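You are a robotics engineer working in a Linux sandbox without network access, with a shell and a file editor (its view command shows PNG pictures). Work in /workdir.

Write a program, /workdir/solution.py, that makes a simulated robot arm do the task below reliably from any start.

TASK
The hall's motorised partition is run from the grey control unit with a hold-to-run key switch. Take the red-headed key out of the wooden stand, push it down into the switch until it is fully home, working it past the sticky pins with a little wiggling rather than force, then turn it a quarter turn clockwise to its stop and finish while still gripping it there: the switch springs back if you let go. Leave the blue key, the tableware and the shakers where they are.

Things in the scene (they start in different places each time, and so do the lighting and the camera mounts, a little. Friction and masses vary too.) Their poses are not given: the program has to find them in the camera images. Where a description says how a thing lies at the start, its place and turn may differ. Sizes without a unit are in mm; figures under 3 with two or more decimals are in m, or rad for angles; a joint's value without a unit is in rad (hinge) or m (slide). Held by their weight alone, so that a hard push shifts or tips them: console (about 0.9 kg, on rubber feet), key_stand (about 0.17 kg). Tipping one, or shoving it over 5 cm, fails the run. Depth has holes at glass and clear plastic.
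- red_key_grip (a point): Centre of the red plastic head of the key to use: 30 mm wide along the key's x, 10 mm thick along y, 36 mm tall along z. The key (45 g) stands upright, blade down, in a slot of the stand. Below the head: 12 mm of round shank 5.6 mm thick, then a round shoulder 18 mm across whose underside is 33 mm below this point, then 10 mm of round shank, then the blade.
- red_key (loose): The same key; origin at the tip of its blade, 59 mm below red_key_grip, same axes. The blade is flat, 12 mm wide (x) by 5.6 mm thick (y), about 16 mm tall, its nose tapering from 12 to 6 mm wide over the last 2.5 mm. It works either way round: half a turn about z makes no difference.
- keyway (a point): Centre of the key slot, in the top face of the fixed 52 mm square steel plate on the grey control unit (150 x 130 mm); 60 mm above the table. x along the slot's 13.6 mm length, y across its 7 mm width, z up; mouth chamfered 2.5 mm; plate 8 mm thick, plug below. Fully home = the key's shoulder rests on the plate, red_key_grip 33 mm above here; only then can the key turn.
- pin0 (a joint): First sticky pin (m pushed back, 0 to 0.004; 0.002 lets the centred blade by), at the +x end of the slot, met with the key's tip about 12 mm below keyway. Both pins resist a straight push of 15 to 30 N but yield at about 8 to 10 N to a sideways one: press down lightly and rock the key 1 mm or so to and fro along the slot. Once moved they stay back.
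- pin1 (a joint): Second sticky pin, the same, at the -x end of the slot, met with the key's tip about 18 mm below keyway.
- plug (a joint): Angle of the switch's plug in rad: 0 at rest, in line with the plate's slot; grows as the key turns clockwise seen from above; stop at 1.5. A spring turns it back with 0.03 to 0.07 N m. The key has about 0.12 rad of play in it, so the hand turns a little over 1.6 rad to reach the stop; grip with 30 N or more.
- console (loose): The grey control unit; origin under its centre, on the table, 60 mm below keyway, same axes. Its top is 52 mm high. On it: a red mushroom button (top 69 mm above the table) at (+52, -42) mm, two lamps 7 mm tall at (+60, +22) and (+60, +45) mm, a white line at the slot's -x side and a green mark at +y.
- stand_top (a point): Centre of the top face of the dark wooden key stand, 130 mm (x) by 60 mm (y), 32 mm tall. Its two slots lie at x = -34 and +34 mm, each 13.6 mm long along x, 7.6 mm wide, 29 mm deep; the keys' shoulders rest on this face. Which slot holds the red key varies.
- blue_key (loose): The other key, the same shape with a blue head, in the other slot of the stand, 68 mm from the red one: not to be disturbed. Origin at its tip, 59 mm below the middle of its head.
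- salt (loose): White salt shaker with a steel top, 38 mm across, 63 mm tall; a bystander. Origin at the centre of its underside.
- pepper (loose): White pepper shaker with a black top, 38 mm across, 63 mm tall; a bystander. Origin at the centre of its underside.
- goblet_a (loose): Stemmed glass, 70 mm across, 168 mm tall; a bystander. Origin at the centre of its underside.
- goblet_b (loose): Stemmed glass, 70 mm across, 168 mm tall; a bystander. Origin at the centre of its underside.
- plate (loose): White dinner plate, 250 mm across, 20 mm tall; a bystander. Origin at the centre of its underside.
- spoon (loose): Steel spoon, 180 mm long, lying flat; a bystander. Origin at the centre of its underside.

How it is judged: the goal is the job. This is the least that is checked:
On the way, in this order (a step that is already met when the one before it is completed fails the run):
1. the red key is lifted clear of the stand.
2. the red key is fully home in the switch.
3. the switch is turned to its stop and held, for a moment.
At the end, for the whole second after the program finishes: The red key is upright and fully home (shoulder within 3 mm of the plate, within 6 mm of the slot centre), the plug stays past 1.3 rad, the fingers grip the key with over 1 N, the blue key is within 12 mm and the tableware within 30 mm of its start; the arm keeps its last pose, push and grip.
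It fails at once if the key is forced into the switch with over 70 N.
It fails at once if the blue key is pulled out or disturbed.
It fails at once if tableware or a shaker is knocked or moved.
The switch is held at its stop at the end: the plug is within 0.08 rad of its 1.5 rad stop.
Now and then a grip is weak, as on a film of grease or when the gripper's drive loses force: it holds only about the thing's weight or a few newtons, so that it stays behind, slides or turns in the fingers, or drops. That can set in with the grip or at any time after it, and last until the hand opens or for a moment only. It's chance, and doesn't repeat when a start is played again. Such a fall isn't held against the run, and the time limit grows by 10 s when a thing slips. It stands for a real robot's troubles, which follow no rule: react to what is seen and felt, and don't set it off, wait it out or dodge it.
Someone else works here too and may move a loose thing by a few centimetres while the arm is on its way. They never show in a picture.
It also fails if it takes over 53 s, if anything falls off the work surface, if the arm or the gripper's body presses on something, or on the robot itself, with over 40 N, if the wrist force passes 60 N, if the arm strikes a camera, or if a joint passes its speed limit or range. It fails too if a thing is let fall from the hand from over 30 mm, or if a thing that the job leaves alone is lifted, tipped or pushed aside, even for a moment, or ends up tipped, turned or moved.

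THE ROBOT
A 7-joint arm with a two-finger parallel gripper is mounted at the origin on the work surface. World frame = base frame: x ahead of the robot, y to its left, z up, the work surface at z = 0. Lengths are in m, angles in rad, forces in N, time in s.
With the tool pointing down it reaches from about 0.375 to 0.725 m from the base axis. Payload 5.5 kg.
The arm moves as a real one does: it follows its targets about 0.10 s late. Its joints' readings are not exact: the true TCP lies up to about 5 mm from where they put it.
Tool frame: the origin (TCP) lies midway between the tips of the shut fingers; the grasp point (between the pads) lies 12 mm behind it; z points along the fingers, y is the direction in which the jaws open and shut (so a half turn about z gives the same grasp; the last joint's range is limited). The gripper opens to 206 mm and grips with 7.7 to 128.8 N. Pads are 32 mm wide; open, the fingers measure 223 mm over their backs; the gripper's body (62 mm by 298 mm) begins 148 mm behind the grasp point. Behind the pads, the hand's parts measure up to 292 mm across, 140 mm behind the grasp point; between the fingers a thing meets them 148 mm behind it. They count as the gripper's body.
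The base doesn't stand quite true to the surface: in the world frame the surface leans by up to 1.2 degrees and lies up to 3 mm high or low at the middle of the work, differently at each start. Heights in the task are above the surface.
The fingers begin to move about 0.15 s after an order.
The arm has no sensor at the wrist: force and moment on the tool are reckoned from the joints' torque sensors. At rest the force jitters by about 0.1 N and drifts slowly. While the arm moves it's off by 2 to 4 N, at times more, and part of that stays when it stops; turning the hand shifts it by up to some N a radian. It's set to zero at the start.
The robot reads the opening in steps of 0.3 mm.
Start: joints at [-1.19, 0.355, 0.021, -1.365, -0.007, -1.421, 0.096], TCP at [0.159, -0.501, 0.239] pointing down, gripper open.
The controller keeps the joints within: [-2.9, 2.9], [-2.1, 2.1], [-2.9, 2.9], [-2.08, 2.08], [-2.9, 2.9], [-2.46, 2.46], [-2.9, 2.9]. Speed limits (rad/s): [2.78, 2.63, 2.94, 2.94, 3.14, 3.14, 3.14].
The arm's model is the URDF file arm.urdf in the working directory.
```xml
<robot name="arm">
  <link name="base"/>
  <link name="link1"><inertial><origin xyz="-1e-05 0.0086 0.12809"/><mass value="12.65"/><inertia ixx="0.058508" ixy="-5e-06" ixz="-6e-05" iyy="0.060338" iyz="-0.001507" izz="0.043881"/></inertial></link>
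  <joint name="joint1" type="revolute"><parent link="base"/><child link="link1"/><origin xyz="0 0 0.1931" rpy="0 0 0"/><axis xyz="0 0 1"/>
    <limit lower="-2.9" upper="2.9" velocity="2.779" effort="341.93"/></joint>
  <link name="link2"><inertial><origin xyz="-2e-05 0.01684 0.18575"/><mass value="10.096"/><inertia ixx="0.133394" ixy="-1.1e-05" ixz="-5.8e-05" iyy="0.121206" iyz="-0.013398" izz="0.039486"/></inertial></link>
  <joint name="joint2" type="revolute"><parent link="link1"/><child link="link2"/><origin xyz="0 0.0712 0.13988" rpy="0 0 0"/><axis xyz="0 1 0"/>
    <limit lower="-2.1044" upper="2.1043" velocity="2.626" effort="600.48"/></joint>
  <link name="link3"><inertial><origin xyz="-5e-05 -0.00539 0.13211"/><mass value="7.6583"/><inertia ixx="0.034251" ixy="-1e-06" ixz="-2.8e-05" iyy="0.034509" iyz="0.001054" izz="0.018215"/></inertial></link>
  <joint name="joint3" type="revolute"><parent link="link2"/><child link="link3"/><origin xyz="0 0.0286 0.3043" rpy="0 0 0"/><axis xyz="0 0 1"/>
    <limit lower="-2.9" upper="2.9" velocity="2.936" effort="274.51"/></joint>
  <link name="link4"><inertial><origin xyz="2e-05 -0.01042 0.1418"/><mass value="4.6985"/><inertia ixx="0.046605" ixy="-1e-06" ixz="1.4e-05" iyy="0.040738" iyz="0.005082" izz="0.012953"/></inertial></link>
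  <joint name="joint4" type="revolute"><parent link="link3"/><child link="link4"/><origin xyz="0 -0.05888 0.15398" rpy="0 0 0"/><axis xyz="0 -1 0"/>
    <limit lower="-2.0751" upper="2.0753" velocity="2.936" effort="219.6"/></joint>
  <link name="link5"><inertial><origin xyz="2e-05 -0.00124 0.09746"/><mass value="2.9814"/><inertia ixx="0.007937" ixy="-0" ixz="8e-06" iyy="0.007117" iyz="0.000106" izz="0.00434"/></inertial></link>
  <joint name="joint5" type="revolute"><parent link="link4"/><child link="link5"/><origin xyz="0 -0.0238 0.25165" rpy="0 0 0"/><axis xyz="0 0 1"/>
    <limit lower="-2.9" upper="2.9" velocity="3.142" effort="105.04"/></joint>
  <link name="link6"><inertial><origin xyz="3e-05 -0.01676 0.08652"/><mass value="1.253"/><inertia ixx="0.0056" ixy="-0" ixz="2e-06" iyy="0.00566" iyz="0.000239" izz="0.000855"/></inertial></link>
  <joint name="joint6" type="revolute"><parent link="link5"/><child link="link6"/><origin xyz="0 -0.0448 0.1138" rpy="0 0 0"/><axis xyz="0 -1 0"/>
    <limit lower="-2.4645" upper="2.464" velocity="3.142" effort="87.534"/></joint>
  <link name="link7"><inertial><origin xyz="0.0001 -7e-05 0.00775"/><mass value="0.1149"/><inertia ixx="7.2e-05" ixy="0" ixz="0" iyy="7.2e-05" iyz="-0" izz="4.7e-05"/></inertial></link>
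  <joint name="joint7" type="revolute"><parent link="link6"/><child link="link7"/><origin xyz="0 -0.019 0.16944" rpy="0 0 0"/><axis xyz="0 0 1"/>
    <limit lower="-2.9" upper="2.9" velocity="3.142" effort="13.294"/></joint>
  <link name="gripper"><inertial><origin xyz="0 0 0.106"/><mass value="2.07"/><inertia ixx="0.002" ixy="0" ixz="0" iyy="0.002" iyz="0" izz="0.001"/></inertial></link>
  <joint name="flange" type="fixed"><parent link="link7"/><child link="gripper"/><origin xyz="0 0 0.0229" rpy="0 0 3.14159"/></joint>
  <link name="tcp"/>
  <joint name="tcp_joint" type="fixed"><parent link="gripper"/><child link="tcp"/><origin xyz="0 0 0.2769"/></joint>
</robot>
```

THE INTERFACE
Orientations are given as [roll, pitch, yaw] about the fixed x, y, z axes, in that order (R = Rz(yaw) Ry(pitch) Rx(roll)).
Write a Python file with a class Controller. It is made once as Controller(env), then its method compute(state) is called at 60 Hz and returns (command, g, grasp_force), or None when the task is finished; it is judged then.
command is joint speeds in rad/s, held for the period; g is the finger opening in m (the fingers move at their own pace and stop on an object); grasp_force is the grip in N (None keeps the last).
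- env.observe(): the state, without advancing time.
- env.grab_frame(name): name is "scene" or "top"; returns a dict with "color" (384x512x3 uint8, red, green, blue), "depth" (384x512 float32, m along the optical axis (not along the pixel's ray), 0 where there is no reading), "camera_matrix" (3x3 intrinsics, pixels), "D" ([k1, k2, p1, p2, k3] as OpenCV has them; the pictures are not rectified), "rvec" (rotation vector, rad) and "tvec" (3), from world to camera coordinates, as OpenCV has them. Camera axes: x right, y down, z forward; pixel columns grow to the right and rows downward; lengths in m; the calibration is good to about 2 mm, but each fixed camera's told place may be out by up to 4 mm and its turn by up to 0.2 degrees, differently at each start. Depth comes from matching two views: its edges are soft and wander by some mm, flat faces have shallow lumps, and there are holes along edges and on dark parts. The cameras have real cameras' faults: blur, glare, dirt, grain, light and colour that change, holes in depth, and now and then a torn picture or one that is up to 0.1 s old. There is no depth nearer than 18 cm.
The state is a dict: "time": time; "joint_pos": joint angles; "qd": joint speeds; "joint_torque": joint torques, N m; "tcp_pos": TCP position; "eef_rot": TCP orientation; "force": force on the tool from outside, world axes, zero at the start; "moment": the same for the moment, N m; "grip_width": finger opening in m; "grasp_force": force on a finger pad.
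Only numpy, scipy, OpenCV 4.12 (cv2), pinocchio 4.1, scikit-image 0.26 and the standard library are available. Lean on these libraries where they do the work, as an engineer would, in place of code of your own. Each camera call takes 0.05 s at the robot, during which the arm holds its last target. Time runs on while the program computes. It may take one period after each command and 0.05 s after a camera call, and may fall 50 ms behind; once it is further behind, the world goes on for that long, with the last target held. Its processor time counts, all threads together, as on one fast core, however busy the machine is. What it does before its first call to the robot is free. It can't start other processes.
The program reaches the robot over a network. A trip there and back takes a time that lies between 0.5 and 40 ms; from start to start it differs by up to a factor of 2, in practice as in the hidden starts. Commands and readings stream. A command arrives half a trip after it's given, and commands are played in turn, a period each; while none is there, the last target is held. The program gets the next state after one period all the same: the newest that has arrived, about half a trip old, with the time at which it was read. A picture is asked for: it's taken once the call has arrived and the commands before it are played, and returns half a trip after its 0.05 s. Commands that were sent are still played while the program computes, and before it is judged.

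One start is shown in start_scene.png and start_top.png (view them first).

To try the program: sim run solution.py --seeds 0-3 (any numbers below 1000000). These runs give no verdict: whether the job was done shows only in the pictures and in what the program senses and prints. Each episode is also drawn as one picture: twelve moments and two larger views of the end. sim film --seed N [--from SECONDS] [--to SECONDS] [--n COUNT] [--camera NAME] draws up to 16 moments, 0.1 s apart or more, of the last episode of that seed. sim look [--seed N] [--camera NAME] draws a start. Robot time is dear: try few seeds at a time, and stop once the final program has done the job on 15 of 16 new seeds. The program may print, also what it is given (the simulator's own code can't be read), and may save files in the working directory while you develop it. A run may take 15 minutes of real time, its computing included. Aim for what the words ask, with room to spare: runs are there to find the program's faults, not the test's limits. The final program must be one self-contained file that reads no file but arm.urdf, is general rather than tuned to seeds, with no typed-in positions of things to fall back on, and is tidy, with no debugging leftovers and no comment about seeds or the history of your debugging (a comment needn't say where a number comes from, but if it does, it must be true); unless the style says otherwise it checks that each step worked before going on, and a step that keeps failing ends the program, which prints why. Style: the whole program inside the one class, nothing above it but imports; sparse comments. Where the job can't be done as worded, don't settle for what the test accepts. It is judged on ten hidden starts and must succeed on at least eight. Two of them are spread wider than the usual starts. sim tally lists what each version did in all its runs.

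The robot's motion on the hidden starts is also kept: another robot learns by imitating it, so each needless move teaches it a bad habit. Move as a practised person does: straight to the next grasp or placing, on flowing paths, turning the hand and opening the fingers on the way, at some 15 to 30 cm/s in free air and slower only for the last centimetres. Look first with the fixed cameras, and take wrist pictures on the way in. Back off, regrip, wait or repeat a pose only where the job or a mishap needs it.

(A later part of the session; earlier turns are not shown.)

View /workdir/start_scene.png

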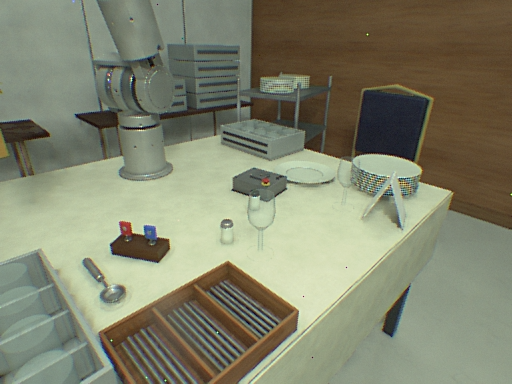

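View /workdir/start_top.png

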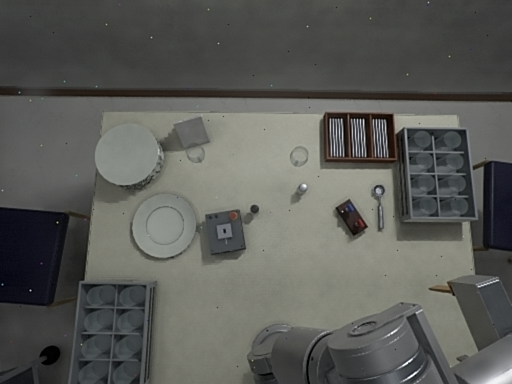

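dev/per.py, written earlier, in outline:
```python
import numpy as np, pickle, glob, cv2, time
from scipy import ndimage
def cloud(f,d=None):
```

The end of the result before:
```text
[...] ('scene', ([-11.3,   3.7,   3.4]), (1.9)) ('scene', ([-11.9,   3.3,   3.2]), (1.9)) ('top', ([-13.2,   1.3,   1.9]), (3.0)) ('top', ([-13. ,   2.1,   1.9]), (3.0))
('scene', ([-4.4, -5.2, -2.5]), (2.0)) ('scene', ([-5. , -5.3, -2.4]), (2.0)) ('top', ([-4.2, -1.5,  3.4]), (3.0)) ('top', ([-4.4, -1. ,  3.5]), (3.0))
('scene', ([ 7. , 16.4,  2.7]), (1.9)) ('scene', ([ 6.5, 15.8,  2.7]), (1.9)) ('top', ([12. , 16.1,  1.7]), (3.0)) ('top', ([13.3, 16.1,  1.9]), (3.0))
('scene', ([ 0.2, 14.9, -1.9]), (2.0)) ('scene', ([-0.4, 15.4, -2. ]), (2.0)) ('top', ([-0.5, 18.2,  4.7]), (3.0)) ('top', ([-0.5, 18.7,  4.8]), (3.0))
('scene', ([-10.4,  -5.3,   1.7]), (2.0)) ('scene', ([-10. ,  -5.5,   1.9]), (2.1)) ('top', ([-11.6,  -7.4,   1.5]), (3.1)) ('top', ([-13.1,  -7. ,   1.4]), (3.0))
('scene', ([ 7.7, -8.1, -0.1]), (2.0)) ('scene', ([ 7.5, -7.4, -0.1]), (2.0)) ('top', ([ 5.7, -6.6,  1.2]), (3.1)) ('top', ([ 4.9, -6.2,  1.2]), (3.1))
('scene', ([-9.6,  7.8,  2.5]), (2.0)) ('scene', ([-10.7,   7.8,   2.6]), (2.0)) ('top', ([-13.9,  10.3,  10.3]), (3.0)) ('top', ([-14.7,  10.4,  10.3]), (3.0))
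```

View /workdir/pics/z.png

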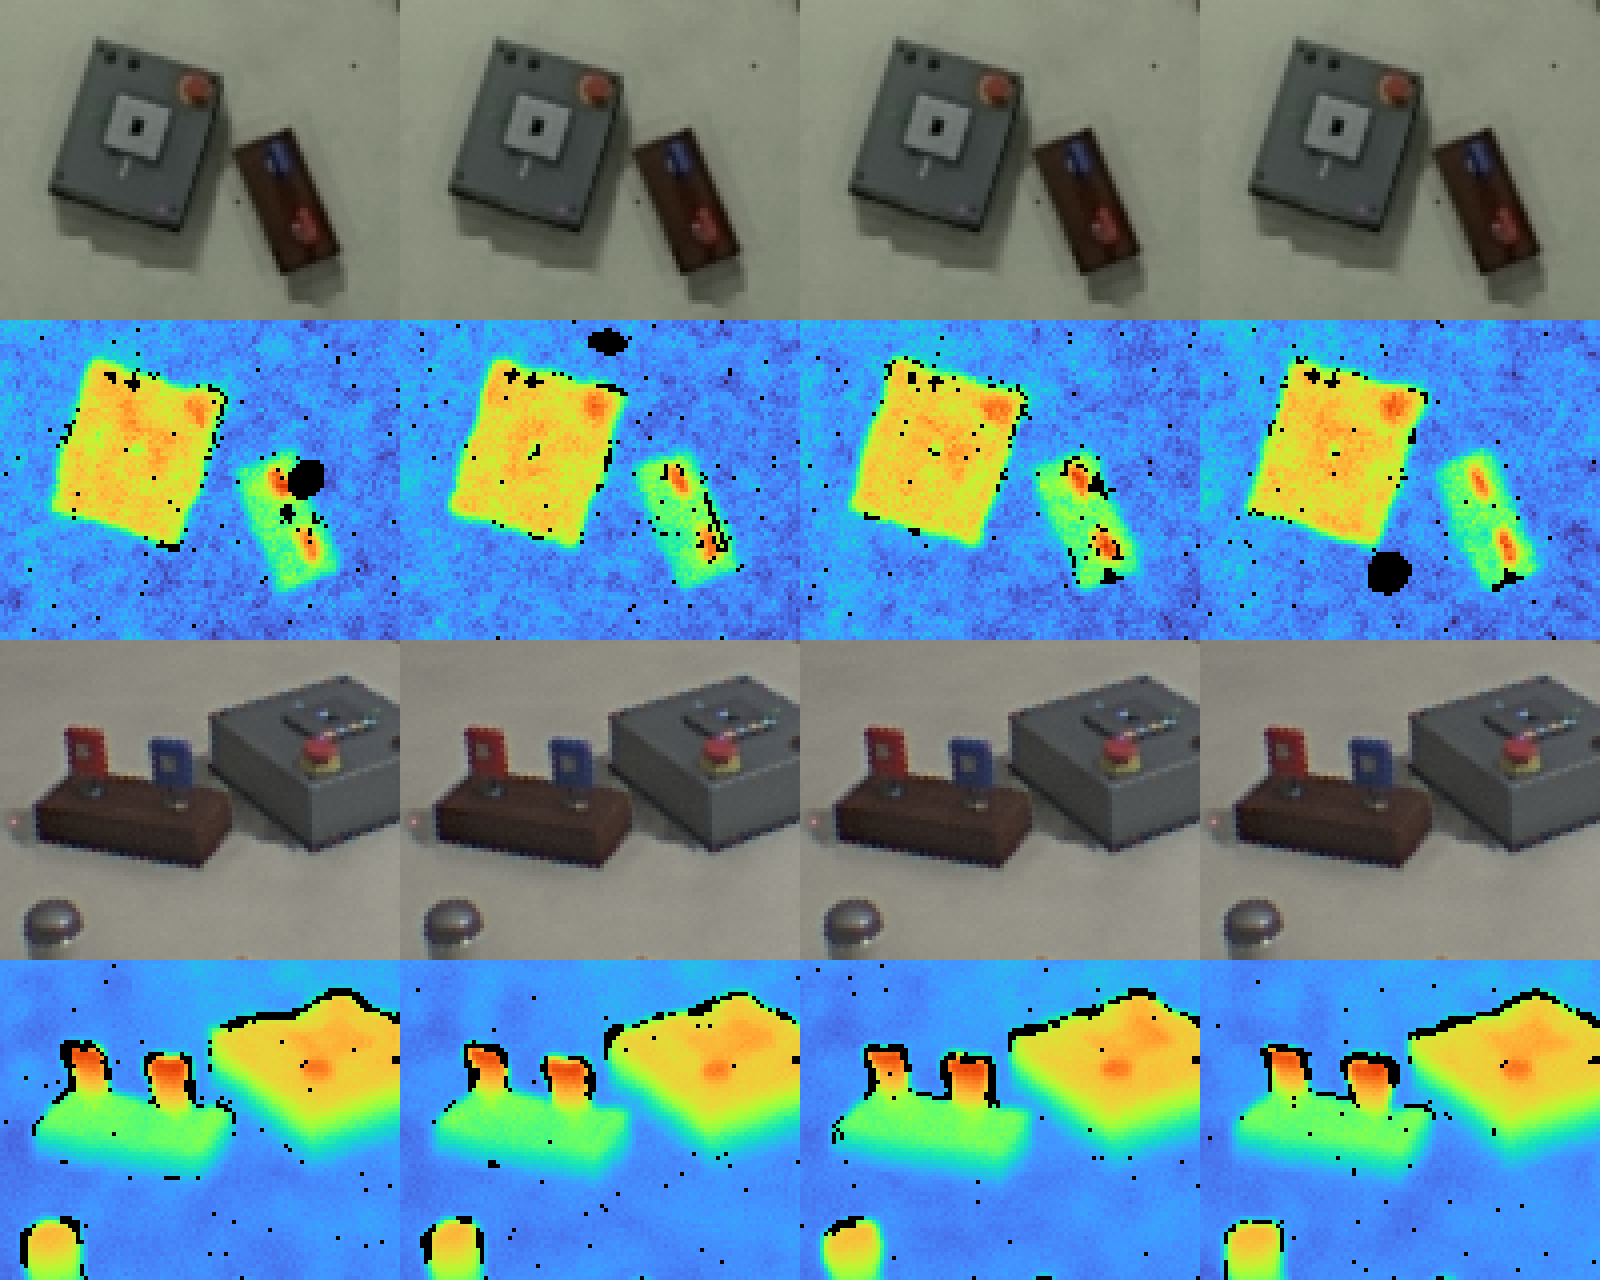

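```bash
cd /workdir; cat > dev/per2.py <<'E'
from per import *
from scipy.spatial.transform import Rotation as Rot
CELL=.004; X0,Y0,NX,NY=.28,-.52,140,260
def hmap(f,pl):
    P=cloud(f)[f['depth']>0]
    h=P[:,2]-(pl[0]*(P[:,0]-.55)+pl[1]*P[:,1]+pl[2])
    i=((P[:,0]-X0)/CELL).astype(int); j=((P[:,1]-Y0)/CELL).astype(int)
    ok=(P[:,0]>X0)&(i<NX)&(P[:,1]>Y0)&(j<NY)&(h<.2)
    H=np.full((NX,NY),np.nan,np.float32); o=np.argsort(h[ok]); H[i[ok][o],j[ok][o]]=h[ok][o]
    return H
def coarse(H,sx,sy,h):
    top=np.nan_to_num(np.where(np.isnan(H),0,np.where((H>h-.013)&(H<h+.02),1,np.where(H<h,-1,0)))).astype(np.float32)
    low=np.where(np.isnan(H),0,np.where(H<h-.015,1,-1)).astype(np.float32)
    r=int(np.hypot(sx,sy)/2/CELL)+6; a,b=np.mgrid[-r:r+1,-r:r+1]*CELL
    best=(-9,)
    for yaw in np.arange(-90,90,7.5)*np.pi/180:
        d=np.maximum(abs(a*np.cos(yaw)+b*np.sin(yaw))-sx/2,abs(-a*np.sin(yaw)+b*np.cos(yaw))-sy/2)
        ki=((d<-.003)).astype(np.float32); ko=((d>.004)&(d<.016)).astype(np.float32)
        s=cv2.filter2D(top,-1,ki/ki.sum(),borderType=0)+cv2.filter2D(low,-1,ko/ko.sum(),borderType=0)
        _,m,_,(j,i)=cv2.minMaxLoc(s)
        if m>best[0]: best=(m,np.array([X0+(i+.5)*CELL,Y0+(j+.5)*CELL,yaw]))
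    return best
def frame(p,pl):
    n=np.array([-pl[0],-pl[1],1]); n/=np.linalg.norm(n)
    x=np.array([np.cos(p[2]),np.sin(p[2]),0]); x-=n*(x@n); x/=np.linalg.norm(x)
    return np.c_[x,np.cross(n,x),n],np.array([p[0],p[1],pl[0]*(p[0]-.55)+pl[1]*p[1]+pl[2]])
def proj(f,P): return cv2.projectPoints(np.ascontiguousarray(P,float).reshape(-1,3),f['rvec'],f['tvec'],f['camera_matrix'],f['D'])[0][:,0]
def box(sx,sy,z0,z1): return np.array([[a*sx/2,b*sy/2,z] for z in(z0,z1) for a,b in((1,1),(-1,1),(-1,-1),(1,-1))])
def outline(f,p,pl,C):
    R,t=frame(p,pl); uv=proj(f,C@R.T+t); h=cv2.convexHull(uv.astype(np.float32),returnPoints=False)[:,0]
    pts=[];nn=[]
    for a,b in zip(h,np.roll(h,-1)):
        e=uv[b]-uv[a]; L=np.linalg.norm(e)
        if L<5: continue
        s=np.arange(2,L-1.5,1.)/L
        pts.append(C[a]+s[:,None]*(C[b]-C[a])); n=np.array([e[1],-e[0]])/L
        n*=np.sign(n@(uv[a]-uv.mean(0))); nn.append(np.tile(n,(len(s),1)))
    return np.vstack(pts),np.vstack(nn)
def fit(f,p,pl,C):
    g=cv2.GaussianBlur(f['color'].astype(np.float32)[...,1],(0,0),.6)
    p=np.array(p,float); grow=0
    for reach in(4,2.5,1.5,1.5):
        M,N=outline(f,p,pl,C)
        def at(p): R,t=frame(p,pl); return proj(f,M@R.T+t)
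        uv=at(p); s=np.arange(-reach,reach+.01,.25)
        def samp(o):
            q=(uv[:,None]+(s+o)[None,:,None]*N[:,None]).astype(np.float32); return cv2.remap(g,q[...,0],q[...,1],cv2.INTER_CUBIC)
        d=samp(.5)-samp(-.5); k=d.argmax(1); st=d.max(1); r=s[k]
        w0=np.clip(st/np.percentile(st,60),0,1)*((k>0)&(k<len(s)-1))
        J=np.stack([((at(p+e*1e-4)-uv)*N).sum(1)/1e-4 for e in np.eye(3)]+[np.ones(len(N))],1); w=w0
        for _ in range(6):
            x=np.linalg.lstsq(J*w[:,None],r*w,rcond=None)[0]; res=r-J@x; w=w0/np.sqrt(1+(res/.4)**2)
        p+=x[:3]
    return p,x[3],np.mean((abs(res)<.6)*(w0>.3)),uv+r[:,None]*N
CON=box(.15,.13,0,.052); STA=box(.13,.06,0,.032)
if __name__=='__main__':
    np.set_printoptions(precision=1,suppress=True)
    tiles=[]
    for fn in sorted(glob.glob('data/g_*.pkl')):
        fr=pickle.load(open(fn,'rb'))[0]
        pt=plane(fr['top'][0])[0]; ps=plane(fr['scene'][0])[0]; H=hmap(fr['top'][0],pt)
        row=[]
        for C,a in((CON,(.15,.13,.052)),(STA,(.13,.06,.032))):
            t=time.process_time(); sc,p=coarse(H,*a); t=time.process_time()-t
            o={}
            for n,pl in(('top',pt),('scene',ps)):
                rs=[fit(f,p,pl,C) for f in fr[n]]; P=np.array([r[0] for r in rs])*[1e3,1e3,57.3]; o[n]=(P.mean(0),P.std(0),round(rs[0][1],2),round(rs[0][2],2))
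                f=fr[n][0]; R,tt=frame(rs[0][0],pl); uv=proj(f,C@R.T+tt); c=(uv.mean(0)-32).astype(int)
                im=cv2.resize(f['color'][c[1]:c[1]+64,c[0]:c[0]+64,::-1],None,fx=4,fy=4,interpolation=cv2.INTER_CUBIC)
                for q in rs[0][3]: im[tuple(np.clip((q-c+.5)*4,0,255).astype(int)[::-1])]=(0,255,0)
                for q in uv: cv2.circle(im,tuple(((q-c+.5)*4).astype(int)),2,(0,0,255))
                row.append(im)
            print(round(sc,2),round(t,3),o['top'][0],'coarse',p*[1e3,1e3,57.3]-o['top'][0],'scene',o['scene'][0]-o['top'][0],*o['top'][1:],*o['scene'][1:])
        tiles.append(np.hstack(row))
    cv2.imwrite('pics/z.png',np.hstack([np.vstack(tiles[:6]),np.vstack(tiles[6:])]))
E
python dev/per2.py
```

View /workdir/pics/z.png

```text
1.58 0.083 [667.5 207.2 -27.7] coarse [ 6.5  2.8 -2.3] scene [-1.1 -3.  -0.1] [0.1 0.1 0.1] 0.64 0.7 [0.3 0.2 0.1] 0.1 0.9
1.56 0.118 [483.2 -79.3  15.8] coarse [ 2.8 -2.7 -0.8] scene [-5.1 -1.5 -0.1] [0.1 0.1 0.1] -0.19 1.0 [0.  0.1 0.1] -0.21 0.86
1.77 0.081 [422.  133.2   4.7] coarse [4.  4.8 2.8] scene [ 1.   5.9 -0.3] [0. 0. 0.] 0.5 0.78 [0.  0.1 0.1] 0.15 0.89
1.33 0.119 [ 584.1 -245.6  -23.2] coarse [ 1.9 -0.4  0.7] scene [-0.8  2.8 -0. ] [0.1 0.  0.1] -0.19 1.0 [0.1 0.  0. ] -0.26 0.77
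1.55 0.081 [666.4  69.8 -24.3] coarse [3.6 0.2 1.8] scene [ 4.7 -0.8  0.1] [0.1 0.  0.1] 0.63 0.92 [0.  0.  0.1] 0.01 0.84
1.55 0.119 [ 445.3 -126.7  -22.6] coarse [0.7 0.7 0.1] scene [2.  0.1 0.4] [0.1 0.1 0.1] -0.04 0.84 [0.1 0.1 0.1] -0.28 0.76
1.56 0.081 [625.4 178.7 -23.3] coarse [ 4.6 -0.7  0.8] scene [-1.5 -1.6 -0.9] [0.  0.1 0.1] 0.53 0.98 [0. 0. 0.] 0.04 0.79
1.33 0.119 [ 451.  -134.9  -30.7] coarse [-1.   0.9  0.7] scene [-3.8  1.3  0. ] [0.1 0.1 0.2] -0.21 1.0 [0.1 0.1 0. ] -0.23 0.96
1.6 0.081 [614.9 118.3  25.9] coarse [ 3.1 -4.3  4.1] scene [  8.3 -11.6   0.3] [0.1 0.1 0. ] 0.5 0.7 [0. 0. 0.] 0.09 0.87
1.59 0.119 [ 437.7 -135.5   -6.2] coarse [ 0.3 -2.5 -1.4] scene [ 8.2 -7.7  1.7] [0. 0. 0.] -0.22 0.94 [0.1 0.1 0.1] -0.02 0.64
1.79 0.081 [487.6 167.2  -7. ] coarse [ 2.4  2.8 -0.5] scene [ 6.1  1.5 -0.3] [0.1 0.  0. ] 0.44 0.83 [0.1 0.1 0.1] 0.08 0.82
1.52 0.115 [ 537.4 -131.   -11.3] coarse [ 4.6  1.  -3.7] scene [-0.   2.6 -0.4] [0.1 0.1 0. ] -0.27 1.0 [0.1 0.1 0.1] -0.28 0.74
1.71 0.079 [470.2 215.9  16.4] coarse [-0.2  6.1 -1.4] scene [8.  1.6 0.3] [0. 0. 0.] 0.5 0.8 [0.1 0.1 0.1] 0.1 0.82
1.17 0.12 [ 573.8 -277.5   -8.7] coarse [ 0.2 -0.5  1.2] scene [ 5.9 -0.3  0.1] [0.  0.  0.1] -0.17 1.0 [0.1 0.  0. ] -0.32 0.97
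1.65 0.081 [581.6  67.6 -15.5] coarse [4.4 2.4 0.5] scene [ 7.7  0.4 -0.8] [0.1 0.  0. ] 0.52 0.96 [0.  0.1 0.1] 0.01 0.97
1.43 0.118 [523.7 -77.3  22.1] coarse [ 2.3 -0.7  0.4] scene [ 3.3  0.4 -0.3] [0.1 0.1 0.1] -0.2 1.0 [0.1 0.  0.1] -0.3 0.82
1.5 0.082 [658.8 130.9 -12.4] coarse [ 3.2  3.1 -2.6] scene [ 6.3 -0.2 -0.4] [0. 0. 0.] 0.43 0.84 [0.1 0.1 0.1] 0.04 0.85
1.36 0.119 [ 575.7 -253.4  -31.3] coarse [-1.7 -4.6  1.3] scene [ 4.3 -4.   0.1] [0.1 0.1 0.1] -0.22 0.98 [0.1 0.  0. ] -0.28 0.8
1.55 0.081 [654.  140.9  15.6] coarse [ 8.  -2.9 -0.6] scene [-3.7 -1.9  1.1] [0.1 0.1 0. ] 0.32 0.76 [0.  0.1 0.1] 0.08 0.93
1.36 0.12 [ 596.2 -214.4   28.8] coarse [1.8 0.4 1.2] scene [-6.7 -0.1  0. ] [0.1 0.  0.1] -0.15 1.0 [0.1 0.  0.1] -0.26 0.86
1.53 0.08 [587.2 144.4 -26.9] coarse [ 2.8  1.6 -3.1] scene [ 9.5 -6.2 -0.4] [0.1 0.  0.1] 0.6 0.91 [0.1 0.1 0.1] 0.09 0.66
1.22 0.117 [ 550.4 -264.9  -25.4] coarse [-4.4 -1.1  2.9] scene [ 3.8 -4.9 -0. ] [0.1 0.3 0.3] 0.33 0.64 [0.1 0.  0. ] -0.29 0.78
1.68 0.08 [537.1 171.6 -20.3] coarse [ 4.9  2.4 -2.2] scene [ 8.5  1.8 -0.4] [0.  0.1 0. ] 0.44 0.81 [0.  0.1 0.1] 0.02 0.86
1.3 0.118 [ 576.6 -343.9   23.4] coarse [ 1.4  1.9 -0.9] scene [ 5.2 -0.4 -0. ] [0.1 0.1 0.1] -0.16 0.98 [0.1 0.  0. ] -0.32 0.86
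```

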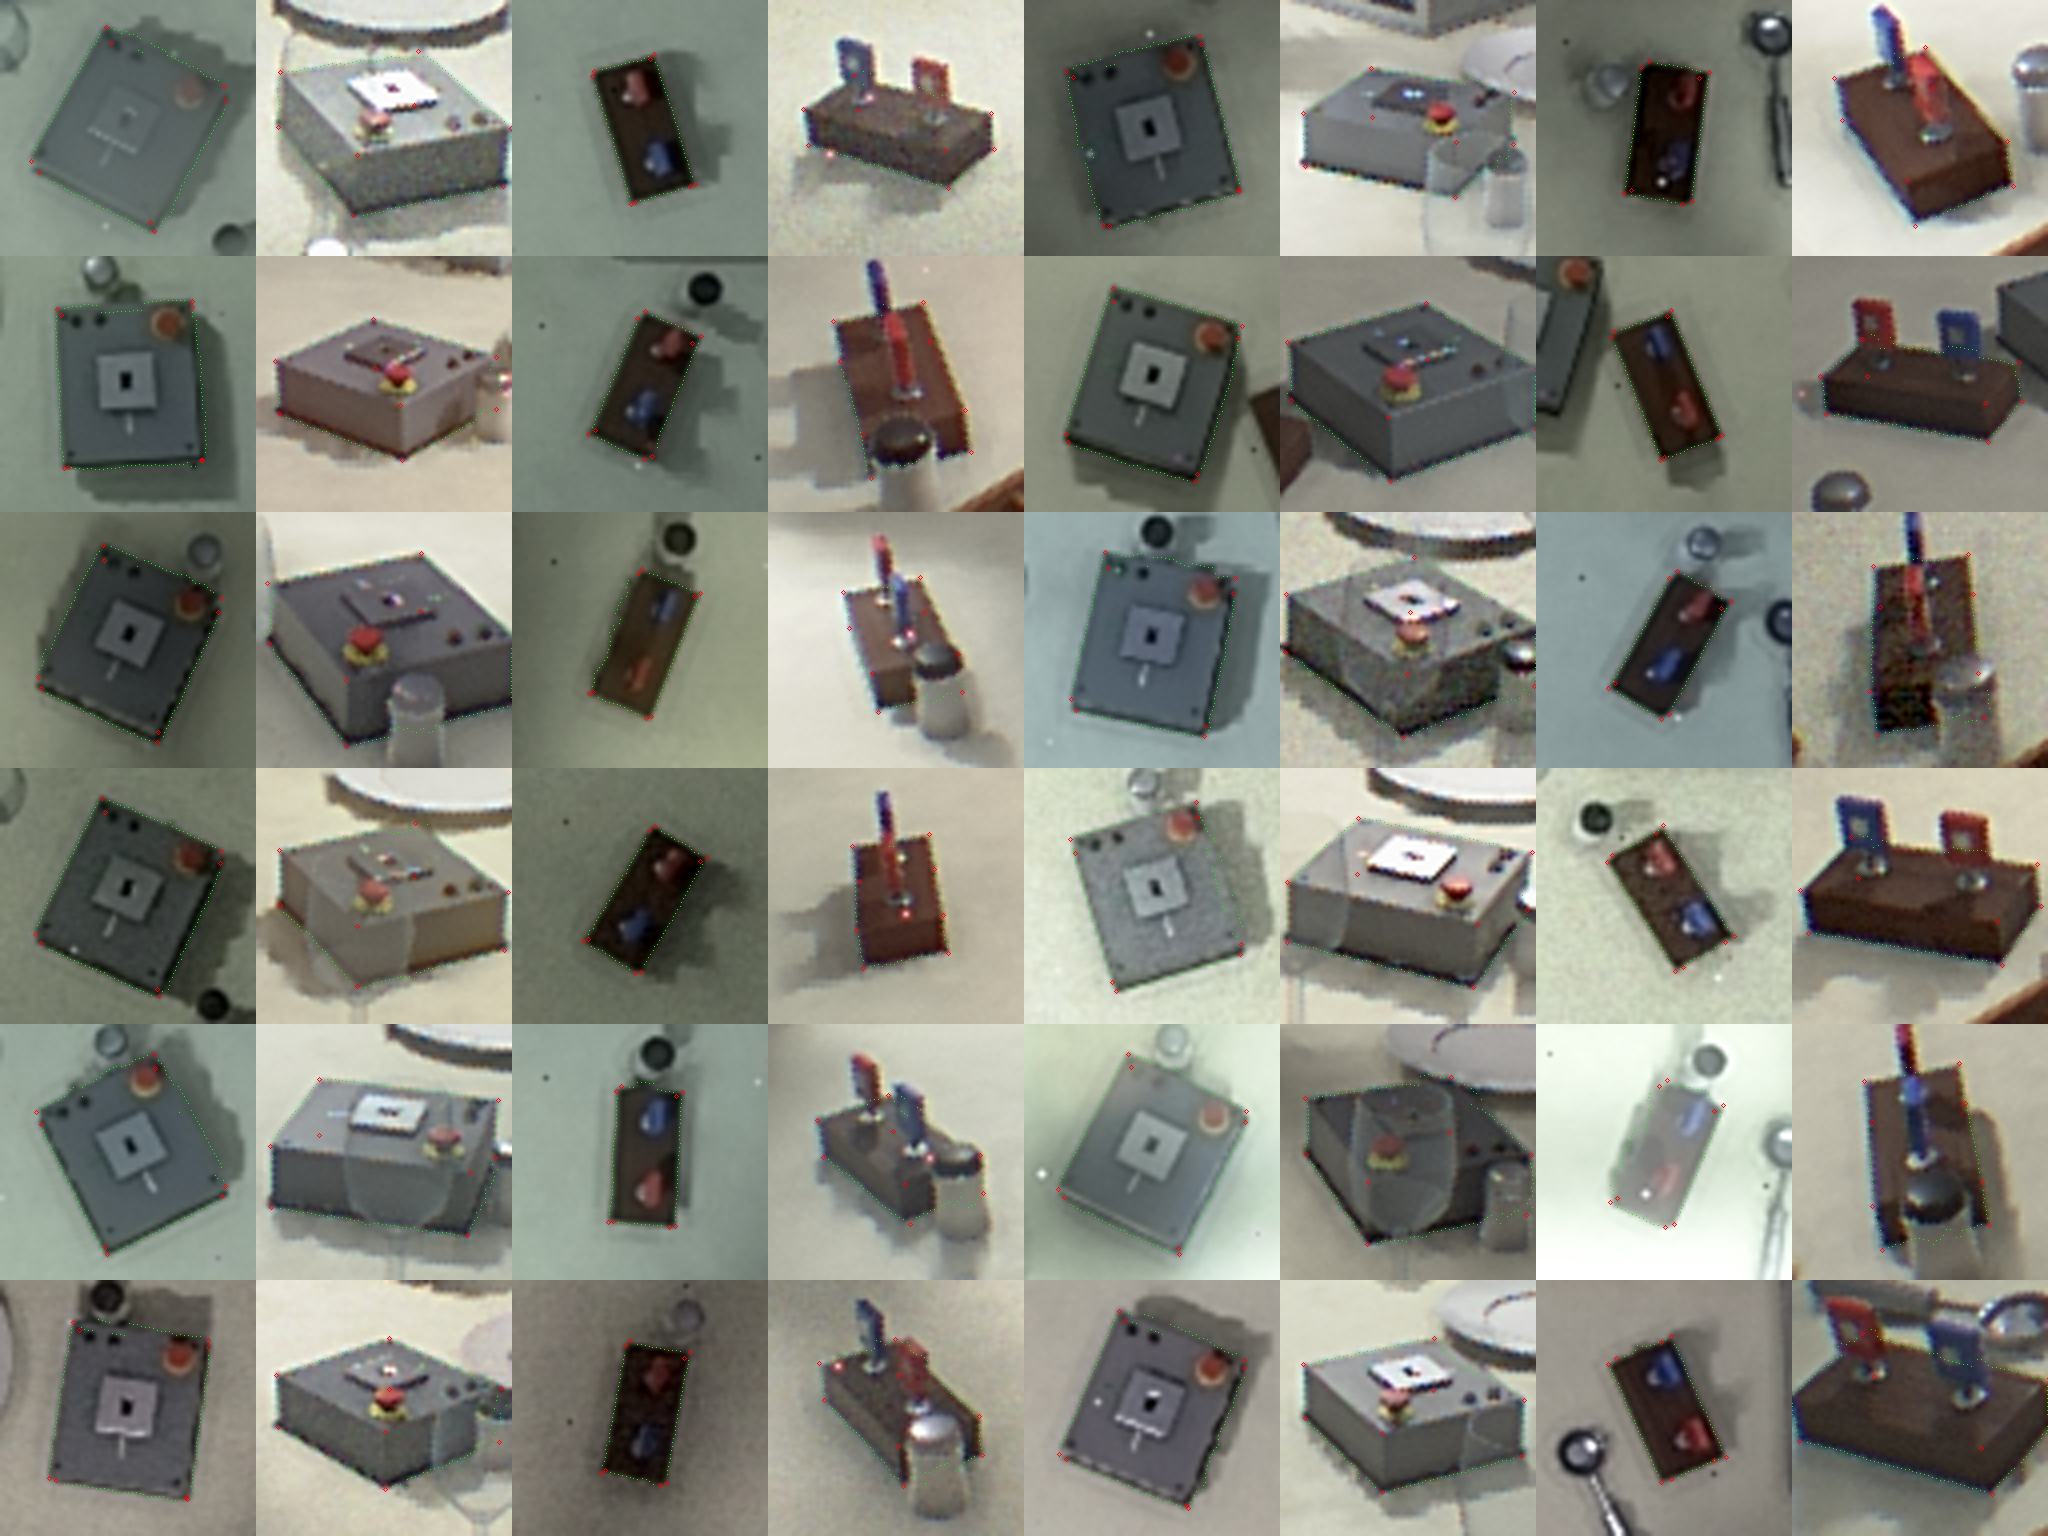

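```bash
cd /workdir; (sed -n '1,/^if __name__/p' dev/per.py | head -n -1; sed -n '2,/^if __name__/p' dev/per2.py | head -n -1; cat <<'E'
import pinocchio as pin
CON=np.vstack([box(.15,.13,0,.052),box(.154,.134,0,.004)])
class Controller:
    def __init__(s,env):
        s.env=env; s.m=pin.buildModelFromUrdf('arm.urdf'); s.d=s.m.createData(); s.f=s.m.getFrameId('tcp')
        s.st=env.observe(); s.q=s.st['joint_pos'].copy(); pin.framesForwardKinematics(s.m,s.d,s.q)
        s.p=s.d.oMf[s.f].translation.copy(); s.R=s.d.oMf[s.f].rotation.copy(); s.g=.2; s.F=40; s.log=[]; s.fr=[]; s.tag=''
        s.job=s.run()
    def snap(s,tag,cams=('scene','top')):
        for c in cams: s.fr.append((tag,c,s.env.grab_frame(c),dict(s.st)))
    def compute(s,st):
        s.st=st
        try: next(s.job)
        except StopIteration:
            pickle.dump((s.log,s.fr,s.info),open('data/e_%d.pkl'%time.time_ns(),'wb')); return None
        q=s.q.copy()
        for _ in range(2):
            J=pin.computeFrameJacobian(s.m,s.d,q,s.f,pin.LOCAL_WORLD_ALIGNED); pin.framesForwardKinematics(s.m,s.d,q); T=s.d.oMf[s.f]
            e=np.r_[s.p-T.translation,pin.log3(s.R@T.rotation.T)]; k=[0,1,3,4,5,6]
            q[k]+=np.linalg.solve(J[:,k],e)
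        v=(q-s.q)*60; s.q=q; s.log.append(dict(st,p=s.p.copy(),g=s.g,q=q,tag=s.tag))
        return v,s.g,s.F
    def go(s,p,R,T):
        p0,R0=s.p.copy(),s.R.copy(); w=pin.log3(R@R0.T); n=int(T*60)
        for i in range(1,n+1):
            t=i/n; a=t**3*(10-15*t+6*t*t); s.p=p0+a*(p-p0); s.R=pin.exp3(w*a)@R0; yield
    def wait(s,T):
        for i in range(int(T*60)): yield
    def run(s):
        s.snap('start'); f=s.fr[1][2]; pl=plane(f)[0]; H=hmap(f,pl)
        pl[2]=(pl[2]+plane(s.fr[0][2])[0][2])/3
        c=fit(f,coarse(H,.15,.13,.052)[1],pl,CON)[0]; k=fit(f,coarse(H,.13,.06,.032)[1],pl,STA)[0]
        Rk,tk=frame(k,pl); Rc,tc=frame(c,pl); D=np.diag([1,-1,-1.])
        cand=[tk+Rk@[x,0,.065] for x in(-.034,.034)]; uv=proj(f,np.array(cand)).round().astype(int)
        red=[(lambda a:a[0]-a[2])(f['color'][v-2:v+3,u-2:u+3].mean((0,1))) for u,v in uv]; key=cand[np.argmax(red)]
        s.info=dict(c=c,k=k,pl=pl,key=key); print(s.info)
        s.g=.05; n=Rk[:,2]; s.tag='app'
        yield from s.go(key+n*.06,Rk@D,2.5); yield from s.wait(.3); s.snap('hover')
        k2=fit(s.fr[-2][2],k,pl,STA); k1=fit(s.fr[0][2],k,pl,STA); print('stand',k2[0]-k1[0],k2[2])
        if k2[2]<.5: return
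        s.tag='down'; yield from s.go(key-n*.008,Rk@D,.8); yield from s.wait(.3); s.snap('at')
        s.tag='close'
        for i in range(120): s.g=.03-i*.025/120; yield
        s.g=0; yield from s.wait(.5); s.snap('grip')
        s.tag='lift'; yield from s.go(key+n*.07,Rk@D,.8);  yield from s.wait(.3); s.snap('lift')
        s.tag='carry'; hole=tc+n*.06; yield from s.go(hole+n*(.051+.025),Rc@D,2); yield from s.wait(.3); s.snap('over')
        k2=fit(s.fr[-2][2],c,pl,CON); k1=fit(s.fr[0][2],c,pl,CON); print('con',k2[0]-k1[0],k2[2])
        s.tag='touch'; F0=s.st['force'].copy()
        for i in range(400):
            s.p=s.p-n*.01/60; yield
            if np.linalg.norm(s.st['force']-F0)>10: break
        s.tag='rest'; yield from s.wait(.6); s.snap('touch')
E
) > dev/e1.py; sim run dev/e1.py --seeds 7; ls pics data
```

```text
seed 7: ran (15.69 s, 0.25 s of it while the program computed)
  peaks (forces smoothed over 0.04 s; joint_speed as a share of its limit): {'wrist_N': 13.28, 'joint_speed': 0.32}
  printed:
    {'c': array([ 0.58294437,  0.06822746, -0.2703702 ]), 'k': array([ 0.52379095, -0.0773514 ,  0.39014337]), 'pl': array([0.01197354, 0.0160885 , 0.00148074]), 'key': array([ 0.49157012, -0.09132036,  0.06432499])}
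    stand [ 1.44827089e-04 -3.99887649e-05 -2.07730982e-03] 0.7363636363636363
    con [ 1.82461845e-05 -1.70249606e-04  4.57222254e-03] 0.8590604026845637
seed 7 drawn, picture: /workdir/pics/film_13_7.png
1 run
data:
e_1799220944073356385.pkl
g_1799220743701188368.pkl
g_1799220755925465622.pkl
g_1799220755990348818.pkl
g_1799220756021153160.pkl
g_1799220756372800682.pkl
g_1799220764285568461.pkl
g_1799220764713200907.pkl
g_1799220764725569176.pkl
g_1799220764789008031.pkl
g_1799220771938253785.pkl
g_1799220772327942824.pkl
g_1799220772360821537.pkl

pics:
film_13_7.png
m_scene.png
m_top.png
z.png
z2.png
```

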